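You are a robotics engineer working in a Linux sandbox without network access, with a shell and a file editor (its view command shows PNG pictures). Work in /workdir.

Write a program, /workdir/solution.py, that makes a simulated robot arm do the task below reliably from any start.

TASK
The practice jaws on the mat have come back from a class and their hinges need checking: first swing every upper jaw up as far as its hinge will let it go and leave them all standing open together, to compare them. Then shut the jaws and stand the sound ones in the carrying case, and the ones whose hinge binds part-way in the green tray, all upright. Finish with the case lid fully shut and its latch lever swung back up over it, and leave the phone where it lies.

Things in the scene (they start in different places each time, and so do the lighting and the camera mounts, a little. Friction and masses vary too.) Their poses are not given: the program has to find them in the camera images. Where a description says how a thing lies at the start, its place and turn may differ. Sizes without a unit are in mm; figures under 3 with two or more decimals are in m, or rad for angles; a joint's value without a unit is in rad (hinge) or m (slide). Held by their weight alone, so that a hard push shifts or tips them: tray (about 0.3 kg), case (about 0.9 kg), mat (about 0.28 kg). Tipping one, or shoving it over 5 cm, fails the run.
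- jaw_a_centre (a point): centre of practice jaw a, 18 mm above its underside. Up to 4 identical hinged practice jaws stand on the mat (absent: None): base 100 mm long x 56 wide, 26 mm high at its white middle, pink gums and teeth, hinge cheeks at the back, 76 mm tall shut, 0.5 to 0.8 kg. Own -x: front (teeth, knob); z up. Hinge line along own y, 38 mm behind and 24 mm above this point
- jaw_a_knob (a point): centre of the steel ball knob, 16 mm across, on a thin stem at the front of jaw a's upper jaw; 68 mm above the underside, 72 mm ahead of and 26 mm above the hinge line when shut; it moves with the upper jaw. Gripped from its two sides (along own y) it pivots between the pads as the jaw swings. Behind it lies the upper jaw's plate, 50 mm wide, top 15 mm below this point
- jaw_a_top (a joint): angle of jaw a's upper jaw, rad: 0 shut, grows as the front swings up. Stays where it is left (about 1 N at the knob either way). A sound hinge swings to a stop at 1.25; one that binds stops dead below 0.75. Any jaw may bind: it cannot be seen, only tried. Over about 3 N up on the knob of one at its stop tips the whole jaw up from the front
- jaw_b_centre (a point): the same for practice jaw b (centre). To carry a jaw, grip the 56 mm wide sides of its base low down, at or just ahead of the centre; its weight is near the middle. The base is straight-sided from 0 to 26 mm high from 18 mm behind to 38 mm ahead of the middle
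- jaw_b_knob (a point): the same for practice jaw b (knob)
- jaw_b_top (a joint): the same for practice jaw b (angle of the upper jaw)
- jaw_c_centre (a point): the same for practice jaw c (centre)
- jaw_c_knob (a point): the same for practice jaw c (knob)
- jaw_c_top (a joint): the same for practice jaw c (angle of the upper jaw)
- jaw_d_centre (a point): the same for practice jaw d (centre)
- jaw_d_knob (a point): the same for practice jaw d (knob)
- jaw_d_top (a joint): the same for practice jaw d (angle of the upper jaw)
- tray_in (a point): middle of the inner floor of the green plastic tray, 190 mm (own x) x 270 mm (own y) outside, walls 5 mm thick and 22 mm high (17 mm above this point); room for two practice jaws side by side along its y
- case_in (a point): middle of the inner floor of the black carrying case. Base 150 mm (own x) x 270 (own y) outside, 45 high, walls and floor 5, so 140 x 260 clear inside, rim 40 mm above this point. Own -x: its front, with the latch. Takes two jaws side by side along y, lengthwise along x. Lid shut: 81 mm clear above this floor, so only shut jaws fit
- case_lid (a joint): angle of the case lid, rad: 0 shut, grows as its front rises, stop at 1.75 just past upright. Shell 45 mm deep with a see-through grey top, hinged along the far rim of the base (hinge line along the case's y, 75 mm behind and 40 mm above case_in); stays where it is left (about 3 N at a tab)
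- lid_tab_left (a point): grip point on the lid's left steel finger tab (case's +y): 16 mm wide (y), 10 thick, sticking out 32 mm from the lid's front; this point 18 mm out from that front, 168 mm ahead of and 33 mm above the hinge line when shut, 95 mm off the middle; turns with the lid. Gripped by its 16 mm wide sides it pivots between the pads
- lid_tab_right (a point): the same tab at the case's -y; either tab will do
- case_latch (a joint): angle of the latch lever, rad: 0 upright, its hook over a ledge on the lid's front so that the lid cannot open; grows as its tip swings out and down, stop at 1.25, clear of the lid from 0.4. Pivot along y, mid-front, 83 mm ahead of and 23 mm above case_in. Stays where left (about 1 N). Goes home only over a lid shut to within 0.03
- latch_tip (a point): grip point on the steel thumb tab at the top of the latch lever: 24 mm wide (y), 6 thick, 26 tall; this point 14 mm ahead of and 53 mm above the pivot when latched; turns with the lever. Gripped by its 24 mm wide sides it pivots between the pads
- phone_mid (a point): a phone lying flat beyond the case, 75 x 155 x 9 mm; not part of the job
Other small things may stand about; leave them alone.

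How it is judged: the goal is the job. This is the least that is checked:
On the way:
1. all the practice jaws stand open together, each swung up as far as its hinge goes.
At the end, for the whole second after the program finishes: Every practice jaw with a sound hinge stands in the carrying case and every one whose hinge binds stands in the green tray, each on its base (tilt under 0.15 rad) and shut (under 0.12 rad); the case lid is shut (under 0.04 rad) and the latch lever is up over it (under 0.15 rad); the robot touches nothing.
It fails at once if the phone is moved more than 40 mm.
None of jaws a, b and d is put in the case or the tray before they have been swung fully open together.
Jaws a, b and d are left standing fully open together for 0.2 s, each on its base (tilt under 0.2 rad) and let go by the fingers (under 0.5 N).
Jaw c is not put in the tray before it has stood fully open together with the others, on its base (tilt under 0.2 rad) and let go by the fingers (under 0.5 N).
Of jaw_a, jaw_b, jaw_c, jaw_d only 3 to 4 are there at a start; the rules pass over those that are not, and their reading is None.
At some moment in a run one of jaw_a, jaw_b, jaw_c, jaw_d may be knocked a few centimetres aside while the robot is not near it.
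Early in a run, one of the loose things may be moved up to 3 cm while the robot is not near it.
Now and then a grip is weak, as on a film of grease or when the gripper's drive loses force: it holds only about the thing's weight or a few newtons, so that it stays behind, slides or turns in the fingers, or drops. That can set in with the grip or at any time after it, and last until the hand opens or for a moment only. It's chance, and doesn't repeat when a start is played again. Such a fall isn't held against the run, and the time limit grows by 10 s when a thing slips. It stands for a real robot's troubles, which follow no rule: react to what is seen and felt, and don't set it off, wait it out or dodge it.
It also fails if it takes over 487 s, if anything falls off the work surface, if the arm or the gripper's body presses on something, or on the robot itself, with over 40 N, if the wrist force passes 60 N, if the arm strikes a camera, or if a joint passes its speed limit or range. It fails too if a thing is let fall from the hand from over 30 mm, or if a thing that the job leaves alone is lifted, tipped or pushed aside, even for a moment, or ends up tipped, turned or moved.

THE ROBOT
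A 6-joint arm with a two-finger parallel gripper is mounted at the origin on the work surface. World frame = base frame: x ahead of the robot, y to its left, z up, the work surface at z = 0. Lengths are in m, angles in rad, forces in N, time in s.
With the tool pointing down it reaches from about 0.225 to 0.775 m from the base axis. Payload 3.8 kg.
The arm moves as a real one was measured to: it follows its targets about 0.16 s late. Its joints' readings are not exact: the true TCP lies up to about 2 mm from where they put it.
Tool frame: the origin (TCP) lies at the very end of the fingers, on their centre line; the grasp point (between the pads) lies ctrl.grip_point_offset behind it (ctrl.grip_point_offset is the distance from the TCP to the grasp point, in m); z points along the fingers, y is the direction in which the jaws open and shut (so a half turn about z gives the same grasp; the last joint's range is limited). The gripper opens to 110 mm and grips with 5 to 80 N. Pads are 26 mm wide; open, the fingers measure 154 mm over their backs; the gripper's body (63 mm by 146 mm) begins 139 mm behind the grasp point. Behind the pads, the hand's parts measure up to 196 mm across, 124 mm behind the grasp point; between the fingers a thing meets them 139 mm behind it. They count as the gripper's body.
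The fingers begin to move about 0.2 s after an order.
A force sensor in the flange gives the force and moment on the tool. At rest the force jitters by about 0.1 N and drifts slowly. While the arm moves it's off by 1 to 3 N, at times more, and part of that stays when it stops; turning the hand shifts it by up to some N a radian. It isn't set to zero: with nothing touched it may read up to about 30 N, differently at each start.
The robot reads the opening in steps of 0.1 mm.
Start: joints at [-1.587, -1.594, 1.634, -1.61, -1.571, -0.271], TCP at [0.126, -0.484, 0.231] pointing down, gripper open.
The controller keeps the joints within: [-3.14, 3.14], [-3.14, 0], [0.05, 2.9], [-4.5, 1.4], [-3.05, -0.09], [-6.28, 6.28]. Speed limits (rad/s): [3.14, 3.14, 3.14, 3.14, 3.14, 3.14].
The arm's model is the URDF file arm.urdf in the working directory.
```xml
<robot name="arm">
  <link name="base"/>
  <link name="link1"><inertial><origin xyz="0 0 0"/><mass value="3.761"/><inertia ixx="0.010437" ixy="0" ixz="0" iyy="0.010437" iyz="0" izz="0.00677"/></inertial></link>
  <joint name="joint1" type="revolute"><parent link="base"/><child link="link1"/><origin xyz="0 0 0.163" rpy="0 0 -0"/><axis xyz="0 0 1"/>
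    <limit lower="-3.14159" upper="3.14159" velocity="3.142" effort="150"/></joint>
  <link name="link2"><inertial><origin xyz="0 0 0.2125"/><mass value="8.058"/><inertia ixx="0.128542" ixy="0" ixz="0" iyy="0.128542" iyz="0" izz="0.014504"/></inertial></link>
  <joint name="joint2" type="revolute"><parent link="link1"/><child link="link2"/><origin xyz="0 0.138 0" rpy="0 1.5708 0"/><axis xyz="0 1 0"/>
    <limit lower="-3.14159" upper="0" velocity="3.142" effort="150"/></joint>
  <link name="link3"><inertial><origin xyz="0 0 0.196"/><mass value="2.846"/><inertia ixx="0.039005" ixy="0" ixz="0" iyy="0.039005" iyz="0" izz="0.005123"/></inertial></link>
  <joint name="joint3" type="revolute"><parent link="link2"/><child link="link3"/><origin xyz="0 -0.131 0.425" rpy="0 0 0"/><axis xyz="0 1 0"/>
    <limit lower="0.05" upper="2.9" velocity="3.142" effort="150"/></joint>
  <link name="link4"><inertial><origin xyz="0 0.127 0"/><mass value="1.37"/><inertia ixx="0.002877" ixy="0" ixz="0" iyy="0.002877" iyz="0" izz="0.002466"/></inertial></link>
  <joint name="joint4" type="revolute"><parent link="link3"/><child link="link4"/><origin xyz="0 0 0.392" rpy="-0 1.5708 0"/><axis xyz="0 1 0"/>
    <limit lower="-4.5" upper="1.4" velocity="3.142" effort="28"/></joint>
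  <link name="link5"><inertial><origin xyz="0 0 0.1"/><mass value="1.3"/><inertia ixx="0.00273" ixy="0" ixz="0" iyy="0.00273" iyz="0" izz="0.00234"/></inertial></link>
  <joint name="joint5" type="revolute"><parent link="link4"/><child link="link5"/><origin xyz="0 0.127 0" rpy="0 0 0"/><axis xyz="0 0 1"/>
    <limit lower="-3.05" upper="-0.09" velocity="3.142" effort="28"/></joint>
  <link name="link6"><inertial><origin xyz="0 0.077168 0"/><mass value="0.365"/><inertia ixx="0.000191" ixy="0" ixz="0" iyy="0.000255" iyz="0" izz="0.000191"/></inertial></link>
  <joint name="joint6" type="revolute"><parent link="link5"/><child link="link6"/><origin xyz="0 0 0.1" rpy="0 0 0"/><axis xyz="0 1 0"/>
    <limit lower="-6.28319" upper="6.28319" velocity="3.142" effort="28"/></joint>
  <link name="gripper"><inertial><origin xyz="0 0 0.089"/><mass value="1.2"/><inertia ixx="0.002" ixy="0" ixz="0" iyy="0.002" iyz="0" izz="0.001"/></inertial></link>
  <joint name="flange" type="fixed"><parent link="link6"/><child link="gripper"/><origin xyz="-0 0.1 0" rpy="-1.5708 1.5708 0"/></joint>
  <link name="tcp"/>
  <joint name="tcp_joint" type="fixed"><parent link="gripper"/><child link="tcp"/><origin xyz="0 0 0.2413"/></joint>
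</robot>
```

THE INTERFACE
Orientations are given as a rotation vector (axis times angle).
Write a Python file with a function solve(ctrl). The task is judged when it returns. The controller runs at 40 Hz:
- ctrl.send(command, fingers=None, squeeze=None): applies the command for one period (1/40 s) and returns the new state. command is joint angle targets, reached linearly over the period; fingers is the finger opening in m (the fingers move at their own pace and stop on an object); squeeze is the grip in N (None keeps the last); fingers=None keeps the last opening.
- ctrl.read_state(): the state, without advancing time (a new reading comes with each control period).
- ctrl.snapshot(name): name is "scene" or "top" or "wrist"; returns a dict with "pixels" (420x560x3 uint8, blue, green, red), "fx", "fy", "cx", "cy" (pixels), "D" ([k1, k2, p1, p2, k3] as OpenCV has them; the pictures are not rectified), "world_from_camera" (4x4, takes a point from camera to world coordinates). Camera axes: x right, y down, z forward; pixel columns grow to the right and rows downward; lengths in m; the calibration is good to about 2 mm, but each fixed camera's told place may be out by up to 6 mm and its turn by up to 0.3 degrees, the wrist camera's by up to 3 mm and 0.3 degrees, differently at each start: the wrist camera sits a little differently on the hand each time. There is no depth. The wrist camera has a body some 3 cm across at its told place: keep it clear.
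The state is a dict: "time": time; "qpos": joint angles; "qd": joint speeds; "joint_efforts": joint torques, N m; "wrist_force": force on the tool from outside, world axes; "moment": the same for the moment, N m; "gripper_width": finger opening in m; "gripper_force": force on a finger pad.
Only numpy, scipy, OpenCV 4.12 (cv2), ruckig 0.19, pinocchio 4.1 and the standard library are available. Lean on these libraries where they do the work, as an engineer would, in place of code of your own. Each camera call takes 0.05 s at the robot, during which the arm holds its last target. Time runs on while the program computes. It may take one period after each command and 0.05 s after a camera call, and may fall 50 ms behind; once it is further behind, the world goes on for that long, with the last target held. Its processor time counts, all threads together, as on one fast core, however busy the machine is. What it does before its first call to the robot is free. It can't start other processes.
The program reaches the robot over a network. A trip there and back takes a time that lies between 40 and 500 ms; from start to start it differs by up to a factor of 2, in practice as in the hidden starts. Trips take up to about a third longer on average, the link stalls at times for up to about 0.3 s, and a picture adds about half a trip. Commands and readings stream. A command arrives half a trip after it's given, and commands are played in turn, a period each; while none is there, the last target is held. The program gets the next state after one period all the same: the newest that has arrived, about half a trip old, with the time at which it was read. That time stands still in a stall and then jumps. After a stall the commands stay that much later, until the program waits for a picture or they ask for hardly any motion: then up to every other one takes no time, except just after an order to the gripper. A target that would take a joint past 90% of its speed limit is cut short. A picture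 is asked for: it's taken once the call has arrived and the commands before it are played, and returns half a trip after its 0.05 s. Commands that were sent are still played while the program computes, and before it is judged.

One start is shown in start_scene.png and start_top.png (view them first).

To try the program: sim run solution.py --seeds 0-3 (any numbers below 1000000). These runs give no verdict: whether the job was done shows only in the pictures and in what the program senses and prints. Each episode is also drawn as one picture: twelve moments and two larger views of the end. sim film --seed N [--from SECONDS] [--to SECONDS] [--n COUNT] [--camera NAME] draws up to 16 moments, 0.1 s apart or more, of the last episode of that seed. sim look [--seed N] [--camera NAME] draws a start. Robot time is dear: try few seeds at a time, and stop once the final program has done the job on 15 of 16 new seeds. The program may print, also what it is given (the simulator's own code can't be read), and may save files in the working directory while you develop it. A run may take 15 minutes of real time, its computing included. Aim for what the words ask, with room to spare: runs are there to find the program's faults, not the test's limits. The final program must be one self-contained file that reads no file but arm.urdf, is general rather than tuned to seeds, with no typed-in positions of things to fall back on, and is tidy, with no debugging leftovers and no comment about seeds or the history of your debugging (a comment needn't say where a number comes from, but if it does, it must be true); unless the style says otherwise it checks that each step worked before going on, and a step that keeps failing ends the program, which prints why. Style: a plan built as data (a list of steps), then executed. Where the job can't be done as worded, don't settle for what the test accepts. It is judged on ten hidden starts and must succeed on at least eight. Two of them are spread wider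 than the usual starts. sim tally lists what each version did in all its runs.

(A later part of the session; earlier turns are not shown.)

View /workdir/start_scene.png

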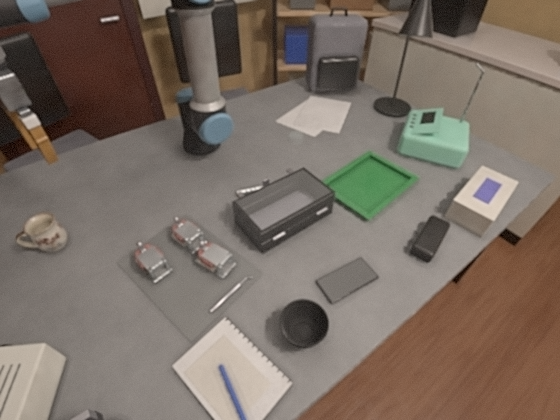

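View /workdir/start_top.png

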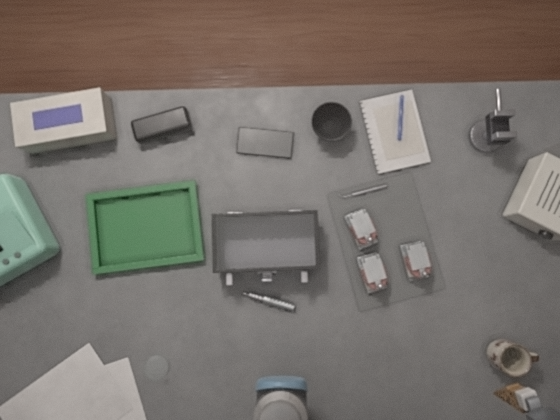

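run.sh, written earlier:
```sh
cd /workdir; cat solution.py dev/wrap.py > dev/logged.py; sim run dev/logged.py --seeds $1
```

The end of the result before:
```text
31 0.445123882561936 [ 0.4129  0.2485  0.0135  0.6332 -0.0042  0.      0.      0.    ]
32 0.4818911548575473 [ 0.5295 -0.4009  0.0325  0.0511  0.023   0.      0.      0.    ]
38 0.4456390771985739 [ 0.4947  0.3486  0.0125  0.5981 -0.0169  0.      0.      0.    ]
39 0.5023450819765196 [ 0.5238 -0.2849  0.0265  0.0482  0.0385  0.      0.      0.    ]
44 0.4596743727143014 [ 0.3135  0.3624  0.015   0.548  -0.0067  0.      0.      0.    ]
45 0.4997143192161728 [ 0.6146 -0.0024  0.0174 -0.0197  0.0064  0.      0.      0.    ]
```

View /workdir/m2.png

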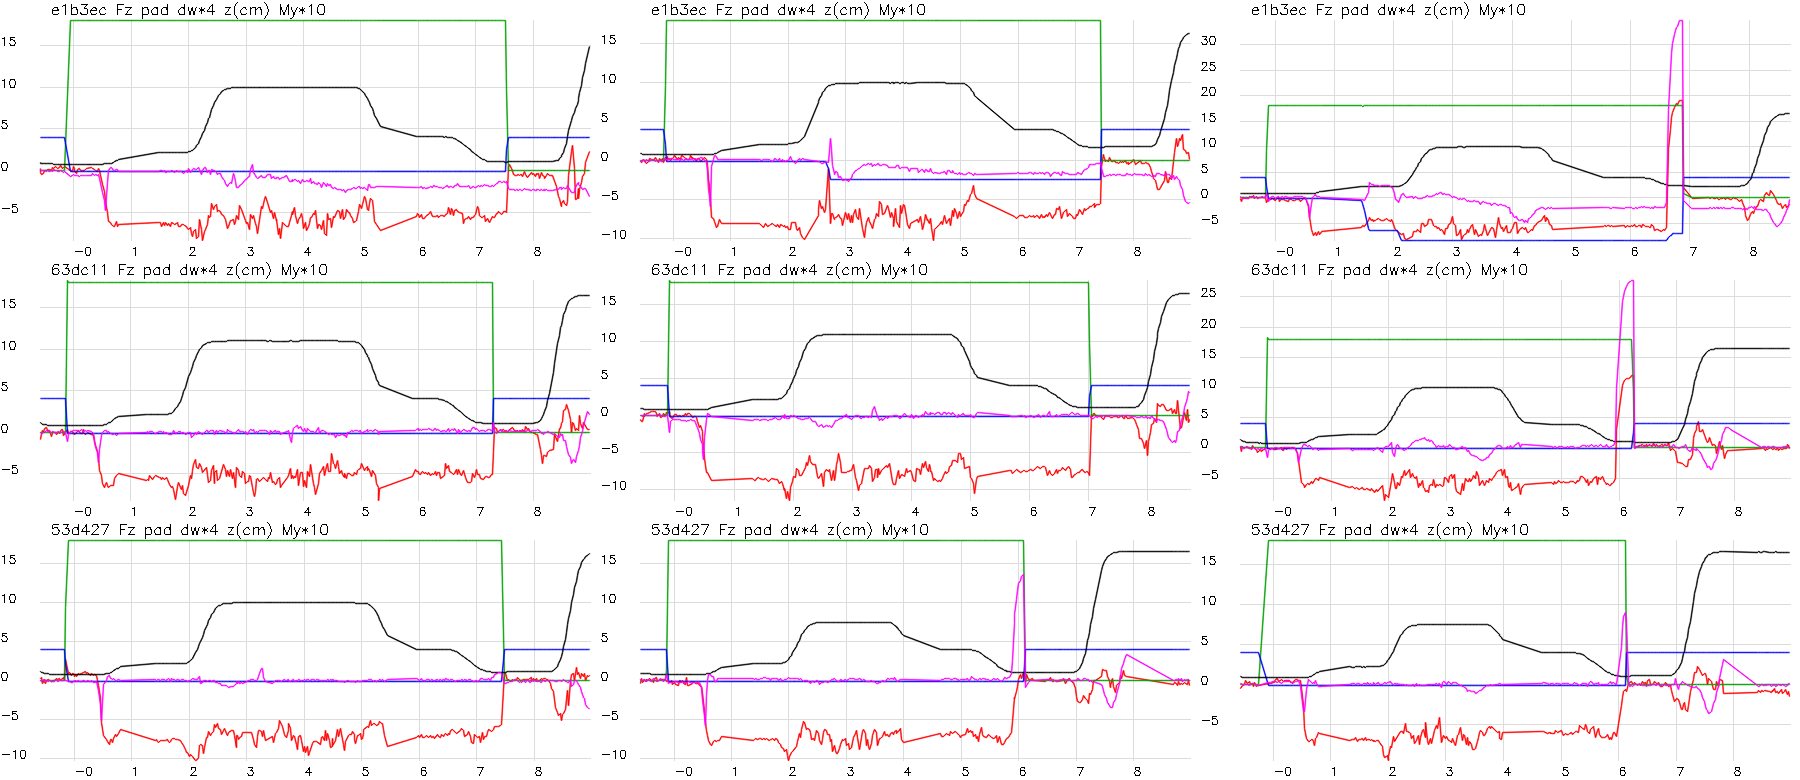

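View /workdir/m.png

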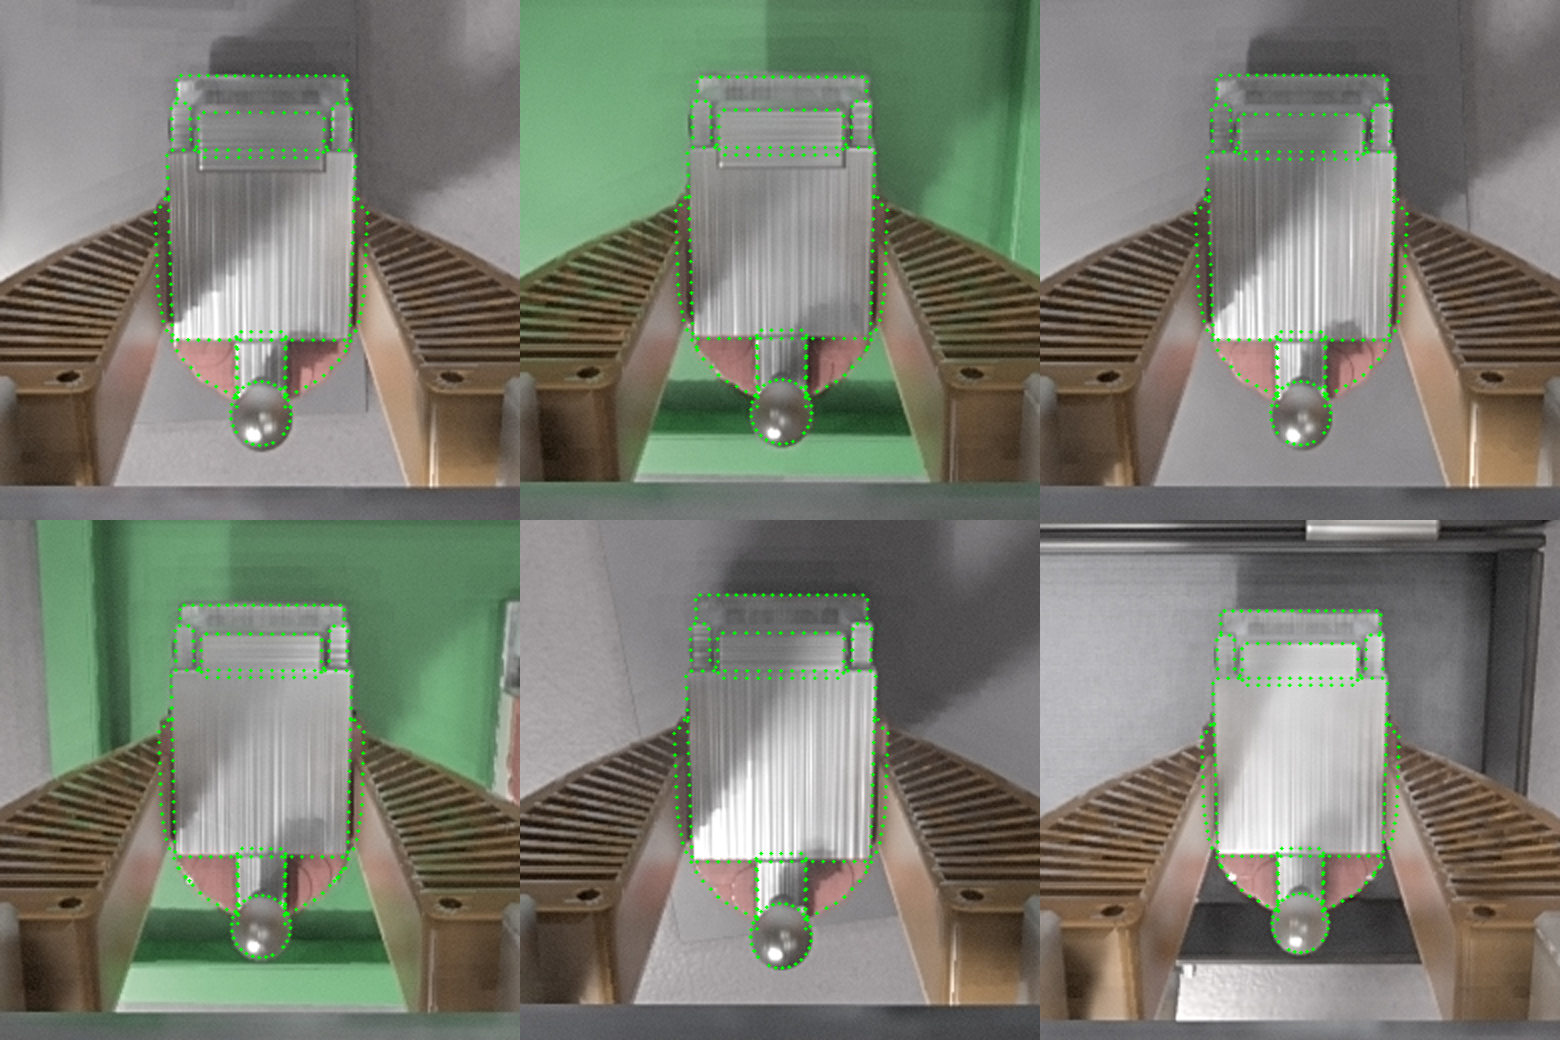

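```bash
cd /workdir && PYTHONPATH=dev python3 - <<'E'
from ed import *
rep('''        """Follow the handle where it draws the hand sideways, so that the thing is not pushed about."""
        aside = to_own(self.pose, self.arm.now.hand[:3])[Y] - self.hinge.handle[Y] * MM
''','''        """Follow the handle where it draws the hand sideways, so that the thing is not pushed about.

        A handle that is off the middle is drawn a little outwards, which keeps its side of the thing down.
        """
        planned = self.hinge.handle[Y] * MM
        aside = to_own(self.pose, self.arm.now.hand[:3])[Y] - planned + 0.2 * MM * np.sign(planned)
''')
rep('''        for _ in range(4):
            raised =''','''        for enough in (0.42, 0.42, 0.37, 0.37):    # in poor light even a true fit scores low
            raised =''')
rep("if score < 0.42:    # try again","if score < enough:    # try again")
rep('''        for _ in range(3):
            floor =''','''        for enough in (0.41, 0.39, 0.36):
            floor =''')
rep("if edges > 0.4:","if edges > enough:")
rep("score < 0.38 or not","score < 0.35 or not")
rep("-0.06 < felt - angle < 0.12","-0.06 < felt - angle < 0.18")
rep('''        raise StepFailed(f"{jaw.name} was not found standing on its base")
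''','''        raise StepFailed(f"{jaw.name} was not found standing on its base")

    def confirm_jaw(self, pose):
        """A last look from just above a jaw, in case it was moved while the hand came."""
        score, seen = fit([self.arm.wrist_view()], JAW, pose, {X: 2 * MM, Y: 2 * MM, YAW: 0.03})
        if score < 0.2 or apart(seen, pose) > 8 * MM:
            raise StepFailed("the jaw is no longer where it was seen")
''')
rep('''        self.scene.go(swing.above_handle())
''','''        self.scene.go(swing.above_handle())
        if hinge is KNOB:
            self.scene.confirm_jaw(pose)
''')
rep('''        self.scene.go(pick + make_pose(0.09 * backwards))
''','''        self.scene.go(pick + make_pose(0.09 * backwards))
        self.scene.confirm_jaw(jaw.pose)
''')
rep("return make_pose(to_world(home, np.array([0, y, FLOOR_TOP])), home[YAW])","return make_pose([*to_world(home, np.array([0, y, 0]))[:2], FLOOR_TOP], home[YAW])")
rep("swept, 0.01) + 0.028","swept, 0.01) + 0.033")
rep("def way_between(self, jaw, pick, put):","def way_between(self, jaw, held, put):")
rep("start = changed(changed(pick, PITCH, put[PITCH]), ROLL, 0)","start = changed(changed(held, PITCH, put[PITCH]), ROLL, 0)")
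span("    def stow(self, jaw):","    # ------------------------------------------------------------------ for all jaws",'''    def carry(self, jaw, put, grip):
        """Take the held jaw to just above `put`, and return its sag.  If it is felt to slide on the way,
        stop, see how low it hangs, and go on that much higher."""
        arm, sag = self.arm, 0.0
        for _ in range(4):
            width, higher = arm.now.width, make_pose((0.03 if sag is None else sag) * UP)

            def slid():
                return abs(arm.now.width - width) > 0.35 * MM

            way = [hand + higher for hand in self.way_between(jaw, arm.target, put)]
            arrived = (arm.move(*way, speed=0.35, acceleration=1.0, abort=slid)
                       and arm.move(put + higher + make_pose(0.03 * UP), speed=0.2, acceleration=1.0, abort=slid))
            sag = self.sag_in_hand(grip)
            if arrived or arm.now.width < JAW_LOST:
                break
        return sag

    def stow(self, jaw):
        if jaw.pose[TOP] >= JAW_SHUT and tilt_of(jaw.pose) == 0:
            return self.shut_jaw(jaw)
        arm = self.arm
        if jaw.binds and abs(jaw.pose[Y] - self.scene.tray[Y]) > 0.4:    # the arm does not hide the tray
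            self.scene.look_at_tray()
        finger_backs = to_world(jaw.pose, np.array([(x, y, 0) for x in (-0.016, 0.01) for y in (-0.052, 0.052)]))
        crowded = self.height_near(jaw, finger_backs, 0.002) > 0.03
        pick, put, grip = self.grips_for(jaw, self.free_place(jaw), crowded)
        self.pick_up(jaw, pick, grip, crowded)
        sag = self.carry(jaw, put, grip)
        lost = arm.now.width < JAW_LOST
        hand = next((r.hand for r in reversed(arm.readings) if r.width > JAW_LOST), pick)
        jaw.pose = make_pose([hand[X], hand[Y], MAT_TOP], hand[YAW])
        self.set_down(put[Z], sag)
        if lost:
            raise StepFailed("the jaw slipped out of the fingers")

''')
rep('''JAW_CLEARING = 0.072 ''','''JAW_LOST = 0.04            # fingers that shut further than this have lost the jaw's body
JAW_CLEARING = 0.072 ''')
save()
E
cat >> dev/wrap.py <<'E'
_cj = Scene.confirm_jaw
def _confirm(s, pose):
    _LOG.setdefault('confirms', []).append((len(_LOG['shots']), pose.copy())); _cj(s, pose)
Scene.confirm_jaw = _confirm
E
sh dev/run.sh 104-107
```

```text
seed 104: ran (270.06 s, 7.08 s of it while the program computed)
  peaks (forces smoothed over 0.04 s; joint_speed as a share of its limit): {'wrist_N': 10.45, 'joint_speed': 0.45}
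  printed:
    data/run_2bb74b.pkl
    220.6 s  trouble: stand jaw 2 in the case: the grip on the jaw was weak
    Finished: jaw 1 binds (0.62 rad), jaw 2 is sound (1.24 rad), jaw 3 binds (0.44 rad), jaw 4 is sound (1.24 rad)
    wall 616 send 465 (8705) snap 114 (80) cpu 42
seed 105: ran (227.97 s, 6.37 s of it while the program computed)
  peaks (forces smoothed over 0.04 s; joint_speed as a share of its limit): {'wrist_N': 9.61, 'joint_speed': 0.43}
  printed:
    data/run_78f1eb.pkl
    Finished: jaw 1 is sound (1.24 rad), jaw 2 is sound (1.24 rad), jaw 3 binds (0.62 rad)
    wall 519 send 379 (7059) snap 109 (63) cpu 36
seed 106: ran (270.86 s, 7.43 s of it while the program computed)
  peaks (forces smoothed over 0.04 s; joint_speed as a share of its limit): {'wrist_N': 10.26, 'joint_speed': 0.53}
  printed:
    data/run_8d4243.pkl
    220.6 s  trouble: stand jaw 2 in the case: the grip on the jaw was weak
    Finished: jaw 1 binds (0.62 rad), jaw 2 is sound (1.24 rad), jaw 3 is sound (1.23 rad), jaw 4 binds (0.43 rad)
    wall 673 send 516 (8830) snap 116 (82) cpu 45
seed 107: ran (251.12 s, 6.7 s of it while the program computed)
  peaks (forces smoothed over 0.04 s; joint_speed as a share of its limit): {'wrist_N': 10.45, 'joint_speed': 0.48}
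  printed:
    data/run_f6c36c.pkl
    Finished: jaw 1 binds (0.61 rad), jaw 2 binds (0.44 rad), jaw 3 is sound (1.23 rad), jaw 4 is sound (1.23 rad)
    wall 592 send 459 (8350) snap 98 (76) cpu 39
seed 104 drawn, picture: /workdir/pics/film_24_104.png
seed 105 drawn, picture: /workdir/pics/film_24_105.png
seed 106 drawn, picture: /workdir/pics/film_24_106.png
seed 107 drawn, picture: /workdir/pics/film_24_107.png
4 run
```

```bash
cd /workdir && python3 dev/brief.py 2bb74b 78f1eb 8d4243 f6c36c; python3 dev/ends.py pics/film_24_*.png; cp m.png m3.png; python3 dev/carry.py 2bb74b 8d4243; cat > dev/t10.py <<'E'
import sys,time;sys.path.insert(0,'dev');sys.path.insert(0,'.')
from vt import *
from solution import *
rng=np.random.default_rng(0)
for r in sys.argv[1:]:
    L=loadrun(r);print(r)
    for i,pose in L['confirms']:
        sh=L['shots'][i];f=[x for x in L['fits'] if x[0]==i][0];v=View(sh);v.eye=f[4]
        class C:
            def read_state(s):return sh['state']
        a=Arm(C())
        for so in hand_solids(a.now.width):v.ignore(to_world(a.now.hand,so))
        w=[]
        for k in range(30):
            an=rng.uniform(0,6.28);d=rng.uniform(.008,.04);p=pose+make_pose([d*np.cos(an),d*np.sin(an),0],rng.normal()*.05)
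            sc,se=fit([v],JAW,p,{X:2*MM,Y:2*MM,YAW:.03});w.append(sc if apart(se,p)<.004 else 0)
        print('  top %.2f pitch %.1f w %.3f score %.2f d'%(pose[TOP],a.now.hand[PITCH],a.now.width,f[2]),(to_own(pose,f[3][:3])[:2]*1e3).round(1),'wrong: med %.2f max %.2f'%(np.median(w),max(w)))
E
python3 dev/t10.py 2bb74b 78f1eb 8d4243 f6c36c
```

View /workdir/m3.png

View /workdir/m2.png

```text
== 2bb74b qd 2 -1.40 at 245.9 min case score 0.57
C(0.552,0.,0.) | S0.55:0.05 LG3.12@1.308 S0.48:1.24 |27
 S0.55:0.03 sr2.79 LG2.78@0.665 S0.47:0.62 |46
 S0.56:0.06 LG2.78@1.302 S0.51:1.24 |68
 S0.53:0.07 sr3.09 LG3.07@0.513 S0.46:0.44 |86
 y n y y y |89
 n y sr-9.54 LG-9.87@-0.045 | y sr-9.64 LG-9.88@-0.045 | y sr-10.18 LG-10.73@-0.045 | y sr-9.58 LG-9.65@-0.045 | C(0.5522,0.,0.) LG2.10@0.750 C(0.5521,0.,0.7) | C(0.5521,0.,0.7) LG1.28@1.700 C(0.5539,1.666,0.7) |151
 S0.56:0.01 sag0.0/0.0545 sag0.0/0.0545 S0.59:-0.01 | S0.56:0.01 sag0.0/0.0545 sag0.0/0.0545 S0.58:-0.02 | S0.56:-0.00 sag0.0/0.0545 sag0.0/0.0545 S0.56:-0.01 | S0.56:0.00 sag0.0041/0.0544 ## 220.6 s  trouble: stand jaw 2 in the case: the grip on the jaw was weak S0.56:0.01 sag0.0022/0.0545 sag0.0/0.0545 S0.57:-0.01 | y y n y y |241
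 C(0.5541,1.6748,0.7) sr-9.22 LG-9.57@-0.025 C(0.5535,0.,0.7) | C(0.5535,0.,0.7) sr-2.49 sr-9.23 LG-9.47@-0.140 C(0.5534,0.,0.) | | ## Finished: jaw 1 binds (0.62 rad), jaw 2 is sound (1.24 rad), jaw 3 binds (0.44 rad), jaw 4 is sound (1.24 rad)
== 78f1eb qd 2 -1.34 at 202.4 min case score 0.49
C(0.5394,0.,0.) | S0.59:0.06 LG2.94@1.314 S0.48:1.24 |28
 S0.40:0.02 S0.60:0.03 sr2.96 LG2.98@0.665 S0.52:0.62 |54
 S0.60:0.04 LG3.45@1.301 S0.52:1.24 |76
 y n y y |79
 y sr-8.90 LG-8.99@-0.045 | y sr-8.63 LG-9.04@-0.045 | y sr-8.55 LG-8.83@-0.045 | C(0.5404,0.,0.02) LG2.11@0.750 C(0.5398,0.,0.68) | C(0.5398,0.,0.68) LG1.28@1.700 C(0.5431,1.6612,0.68) |133
 S0.59:0.01 sag0.0/0.0545 sag0.0001/0.0545 S0.63:0.00 | S0.61:0.00 sag0.0/0.0545 sag0.0079/0.0539 sag0.0064/0.0539 S0.62:-0.01 | S0.58:0.00 sag0.0/0.0545 sag0.0/0.0545 S0.62:-0.02 | y y n y |196
 C(0.5434,1.659,0.68) sr-4.15 LG-4.48@-0.025 C(0.5411,0.,0.66) | C(0.5411,0.,0.66) sr-1.95 sr-7.74 LG-7.90@-0.140 C(0.5411,0.,0.) | | ## Finished: jaw 1 is sound (1.24 rad), jaw 2 is sound (1.24 rad), jaw 3 binds (0.62 rad)
== 8d4243 qd 2 1.61 at 150.8 min case score 0.49
C(0.608,0.,0.) S0.55:0.02 | S0.53:0.07 LG3.43@1.299 S0.48:1.24 |30
 S0.53:0.07 sr2.65 LG2.60@0.668 S0.38:0.61 S0.49:0.62 |54
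 S0.54:0.06 LG3.13@1.299 S0.48:1.23 |75
 y sr2.83 LG2.60@0.508 S0.46:0.43 |89
 y y n y y |91
 n y sr-8.01 LG-8.88@-0.045 | y sr-8.52 LG-8.85@-0.045 | y sr-9.40 LG-9.53@-0.045 | y sr-8.19 LG-7.68@-0.045 | C(0.6078,0.,0.) LG2.34@0.750 C(0.6074,0.,0.72) | C(0.6074,0.,0.72) LG1.48@1.700 C(0.6117,1.6528,0.72) |152
 S0.53:0.01 sag0.0/0.0545 sag0.0/0.0545 S0.57:0.00 | S0.53:0.01 sag0.0/0.0545 sag0.0/0.0545 S0.57:0.00 | S0.55:0.01 sag0.0/0.0545 sag0.0/0.0545 S0.56:-0.01 | S0.53:0.02 sag0.0118/0.0531 ## 220.6 s  trouble: stand jaw 2 in the case: the grip on the jaw was weak S0.53:0.01 sag0.0/0.0545 sag0.0/0.0545 S0.56:-0.01 | y y n y y |241
 C(0.6111,1.6572,0.72) sr-3.55 sr-9.63 LG-9.76@-0.050 C(0.6103,0.,0.7) | C(0.6103,0.,0.7) sr-2.89 sr-9.02 LG-8.94@-0.140 C(0.6104,0.,0.) | | ## Finished: jaw 1 binds (0.62 rad), jaw 2 is sound (1.24 rad), jaw 3 is sound (1.23 rad), jaw 4 binds (0.43 rad)
== f6c36c qd 2 1.39 at 144.6 min case score 0.56
C(0.5919,0.,0.02) | S0.54:0.02 LG3.40@1.302 S0.49:1.23 |26
 S0.54:0.02 sr3.51 LG3.16@0.491 S0.47:0.44 |44
 S0.54:0.07 LG3.58@1.308 S0.49:1.23 |65
 S0.54:0.06 sr2.69 LG2.83@0.666 S0.50:0.61 |83
 y n y n y y |86
 n y sr-10.13 LG-10.10@-0.045 | y sr-9.11 LG-9.34@-0.045 | y sr-10.54 LG-9.94@-0.045 | y sr-9.33 LG-9.34@-0.045 | C(0.5919,0.,0.02) LG2.25@0.750 C(0.5919,0.,0.68) | C(0.5919,0.,0.68) LG1.34@1.700 C(0.5949,1.6603,0.68) |146
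 S0.53:0.01 sag0.0/0.0545 sag0.0/0.0545 S0.57:-0.01 | S0.53:0.01 sag0.0007/0.0545 sag0.0/0.0545 S0.57:0.00 | S0.53:0.01 sag2.6136/0.0545 sag0.0009/0.0545 S0.57:-0.00 | S0.53:0.02 sag0.0016/0.0544 sag0.0006/0.0544 S0.56:-0.01 | y y n y y |222
 C(0.5961,1.6513,0.68) sr-1.81 sr-9.02 LG-8.84@-0.050 C(0.592,0.,0.68) | C(0.592,0.,0.68) sr-1.86 sr-9.27 LG-9.36@-0.140 C(0.592,0.,0.02) | | ## Finished: jaw 1 binds (0.61 rad), jaw 2 binds (0.44 rad), jaw 3 is sound (1.23 rad), jaw 4 is sound (1.23 rad)
2bb74b
  top 0.05 pitch -0.5 w 0.036 score 0.46 d [0.6 1.2] wrong: med 0.00 max 0.22
  top 0.03 pitch -0.5 w 0.036 score 0.45 d [-0.   1.2] wrong: med 0.00 max 0.24
  top 0.06 pitch -0.5 w 0.036 score 0.47 d [1.  0.8] wrong: med 0.00 max 0.30
  top 0.07 pitch -0.5 w 0.036 score 0.47 d [0.2 0.8] wrong: med 0.00 max 0.25
  top 0.44 pitch -0.0 w 0.036 score 0.48 d [0.6 0.9] wrong: med 0.00 max 0.24
  top 1.24 pitch -0.0 w 0.036 score 0.47 d [-0.8  1. ] wrong: med 0.09 max 0.29
  top 0.62 pitch 0.0 w 0.036 score 0.45 d [-0.6  0.8] wrong: med 0.00 max 0.25
  top 1.24 pitch -0.0 w 0.036 score 0.46 d [-0.5  1.1] wrong: med 0.00 max 0.35
  top 0.01 pitch 0.0 w 0.072 score 0.54 d [-0.5  1. ] wrong: med 0.00 max 0.40
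  top 0.01 pitch 0.0 w 0.072 score 0.53 d [-0.5  1.1] wrong: med 0.00 max 0.38
  top -0.00 pitch 0.0 w 0.072 score 0.54 d [-0.8  1.1] wrong: med 0.00 max 0.31
  top 0.00 pitch -0.0 w 0.072 score 0.54 d [-0.9  1.1] wrong: med 0.00 max 0.40
  top 0.01 pitch 0.0 w 0.072 score 0.54 d [-0.8  1. ] wrong: med 0.00 max 0.41
78f1eb
  top 0.06 pitch -0.5 w 0.036 score 0.58 d [0.1 0.2] wrong: med 0.00 max 0.28
  top 0.03 pitch -0.5 w 0.036 score 0.58 d [0.  0.2] wrong: med 0.00 max 0.33
  top 0.04 pitch -0.5 w 0.036 score 0.58 d [0.1 0.3] wrong: med 0.00 max 0.39
  top 1.24 pitch -0.0 w 0.036 score 0.48 d [-1.   0.4] wrong: med 0.00 max 0.37
  top 0.62 pitch -0.0 w 0.036 score 0.54 d [-0.1  0.2] wrong: med 0.00 max 0.34
  top 1.24 pitch 0.0 w 0.036 score 0.50 d [-0.8  0.8] wrong: med 0.00 max 0.33
  top 0.01 pitch 0.0 w 0.072 score 0.56 d [-0.5  0.3] wrong: med 0.00 max 0.40
  top 0.00 pitch -0.0 w 0.072 score 0.57 d [-0.6  0.3] wrong: med 0.00 max 0.40
  top 0.00 pitch 0.0 w 0.072 score 0.57 d [-0.7  0.3] wrong: med 0.00 max 0.40
8d4243
  top 0.07 pitch -0.5 w 0.036 score 0.47 d [-0.6  0.3] wrong: med 0.00 max 0.32
  top 0.07 pitch -0.5 w 0.036 score 0.47 d [-1.7  0.2] wrong: med 0.17 max 0.33
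  top 0.06 pitch -0.5 w 0.036 score 0.50 d [-0.6  0.3] wrong: med 0.00 max 0.31
  top 0.02 pitch -0.5 w 0.036 score 0.47 d [-0.8  0.5] wrong: med 0.20 max 0.35
  top 0.43 pitch 0.0 w 0.036 score 0.46 d [-0.8  0.4] wrong: med 0.00 max 0.28
  top 1.23 pitch -0.0 w 0.036 score 0.43 d [-1.5  0.9] wrong: med 0.00 max 0.30
  top 0.62 pitch -0.0 w 0.036 score 0.46 d [-1.4  0.5] wrong: med 0.00 max 0.28
  top 1.24 pitch 0.0 w 0.036 score 0.43 d [-1.2  1. ] wrong: med 0.00 max 0.30
  top 0.01 pitch 0.0 w 0.072 score 0.50 d [-1.   0.5] wrong: med 0.14 max 0.35
  top 0.01 pitch -0.0 w 0.072 score 0.51 d [-1.3  0.3] wrong: med 0.00 max 0.29
  top 0.01 pitch 0.0 w 0.072 score 0.50 d [-1.2  0.4] wrong: med 0.00 max 0.34
  top 0.02 pitch 0.0 w 0.072 score 0.50 d [-1.2  0.4] wrong: med 0.14 max 0.33
  top 0.01 pitch 0.0 w 0.072 score 0.50 d [-1.3  0.4] wrong: med 0.00 max 0.24
f6c36c
  top 0.02 pitch -0.5 w 0.036 score 0.50 d [0.3 0.8] wrong: med 0.00 max 0.30
  top 0.02 pitch -0.5 w 0.036 score 0.52 d [0.4 0.2] wrong: med 0.00 max 0.34
  top 0.07 pitch -0.5 w 0.036 score 0.50 d [0.4 0.3] wrong: med 0.00 max 0.31
  top 0.06 pitch -0.5 w 0.036 score 0.48 d [0.3 0.6] wrong: med 0.00 max 0.30
  top 0.61 pitch 0.0 w 0.036 score 0.48 d [1.5 0.3] wrong: med 0.00 max 0.31
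  top 1.23 pitch -0.0 w 0.036 score 0.52 d [-0.3  0.4] wrong: med 0.25 max 0.40
  top 0.44 pitch -0.0 w 0.036 score 0.52 d [-0.1  0.1] wrong: med 0.00 max 0.23
  top 1.23 pitch 0.0 w 0.036 score 0.49 d [-0.5  0.4] wrong: med 0.00 max 0.33
  top 0.01 pitch 0.0 w 0.072 score 0.57 d [-0.6  0.3] wrong: med 0.00 max 0.40
  top 0.01 pitch 0.0 w 0.072 score 0.55 d [-0.7  0.6] wrong: med 0.00 max 0.25
  top 0.01 pitch 0.0 w 0.072 score 0.54 d [-0.6  0.4] wrong: med 0.00 max 0.33
  top 0.02 pitch 0.0 w 0.072 score 0.54 d [-0.6  0.3] wrong: med 0.00 max 0.32
```

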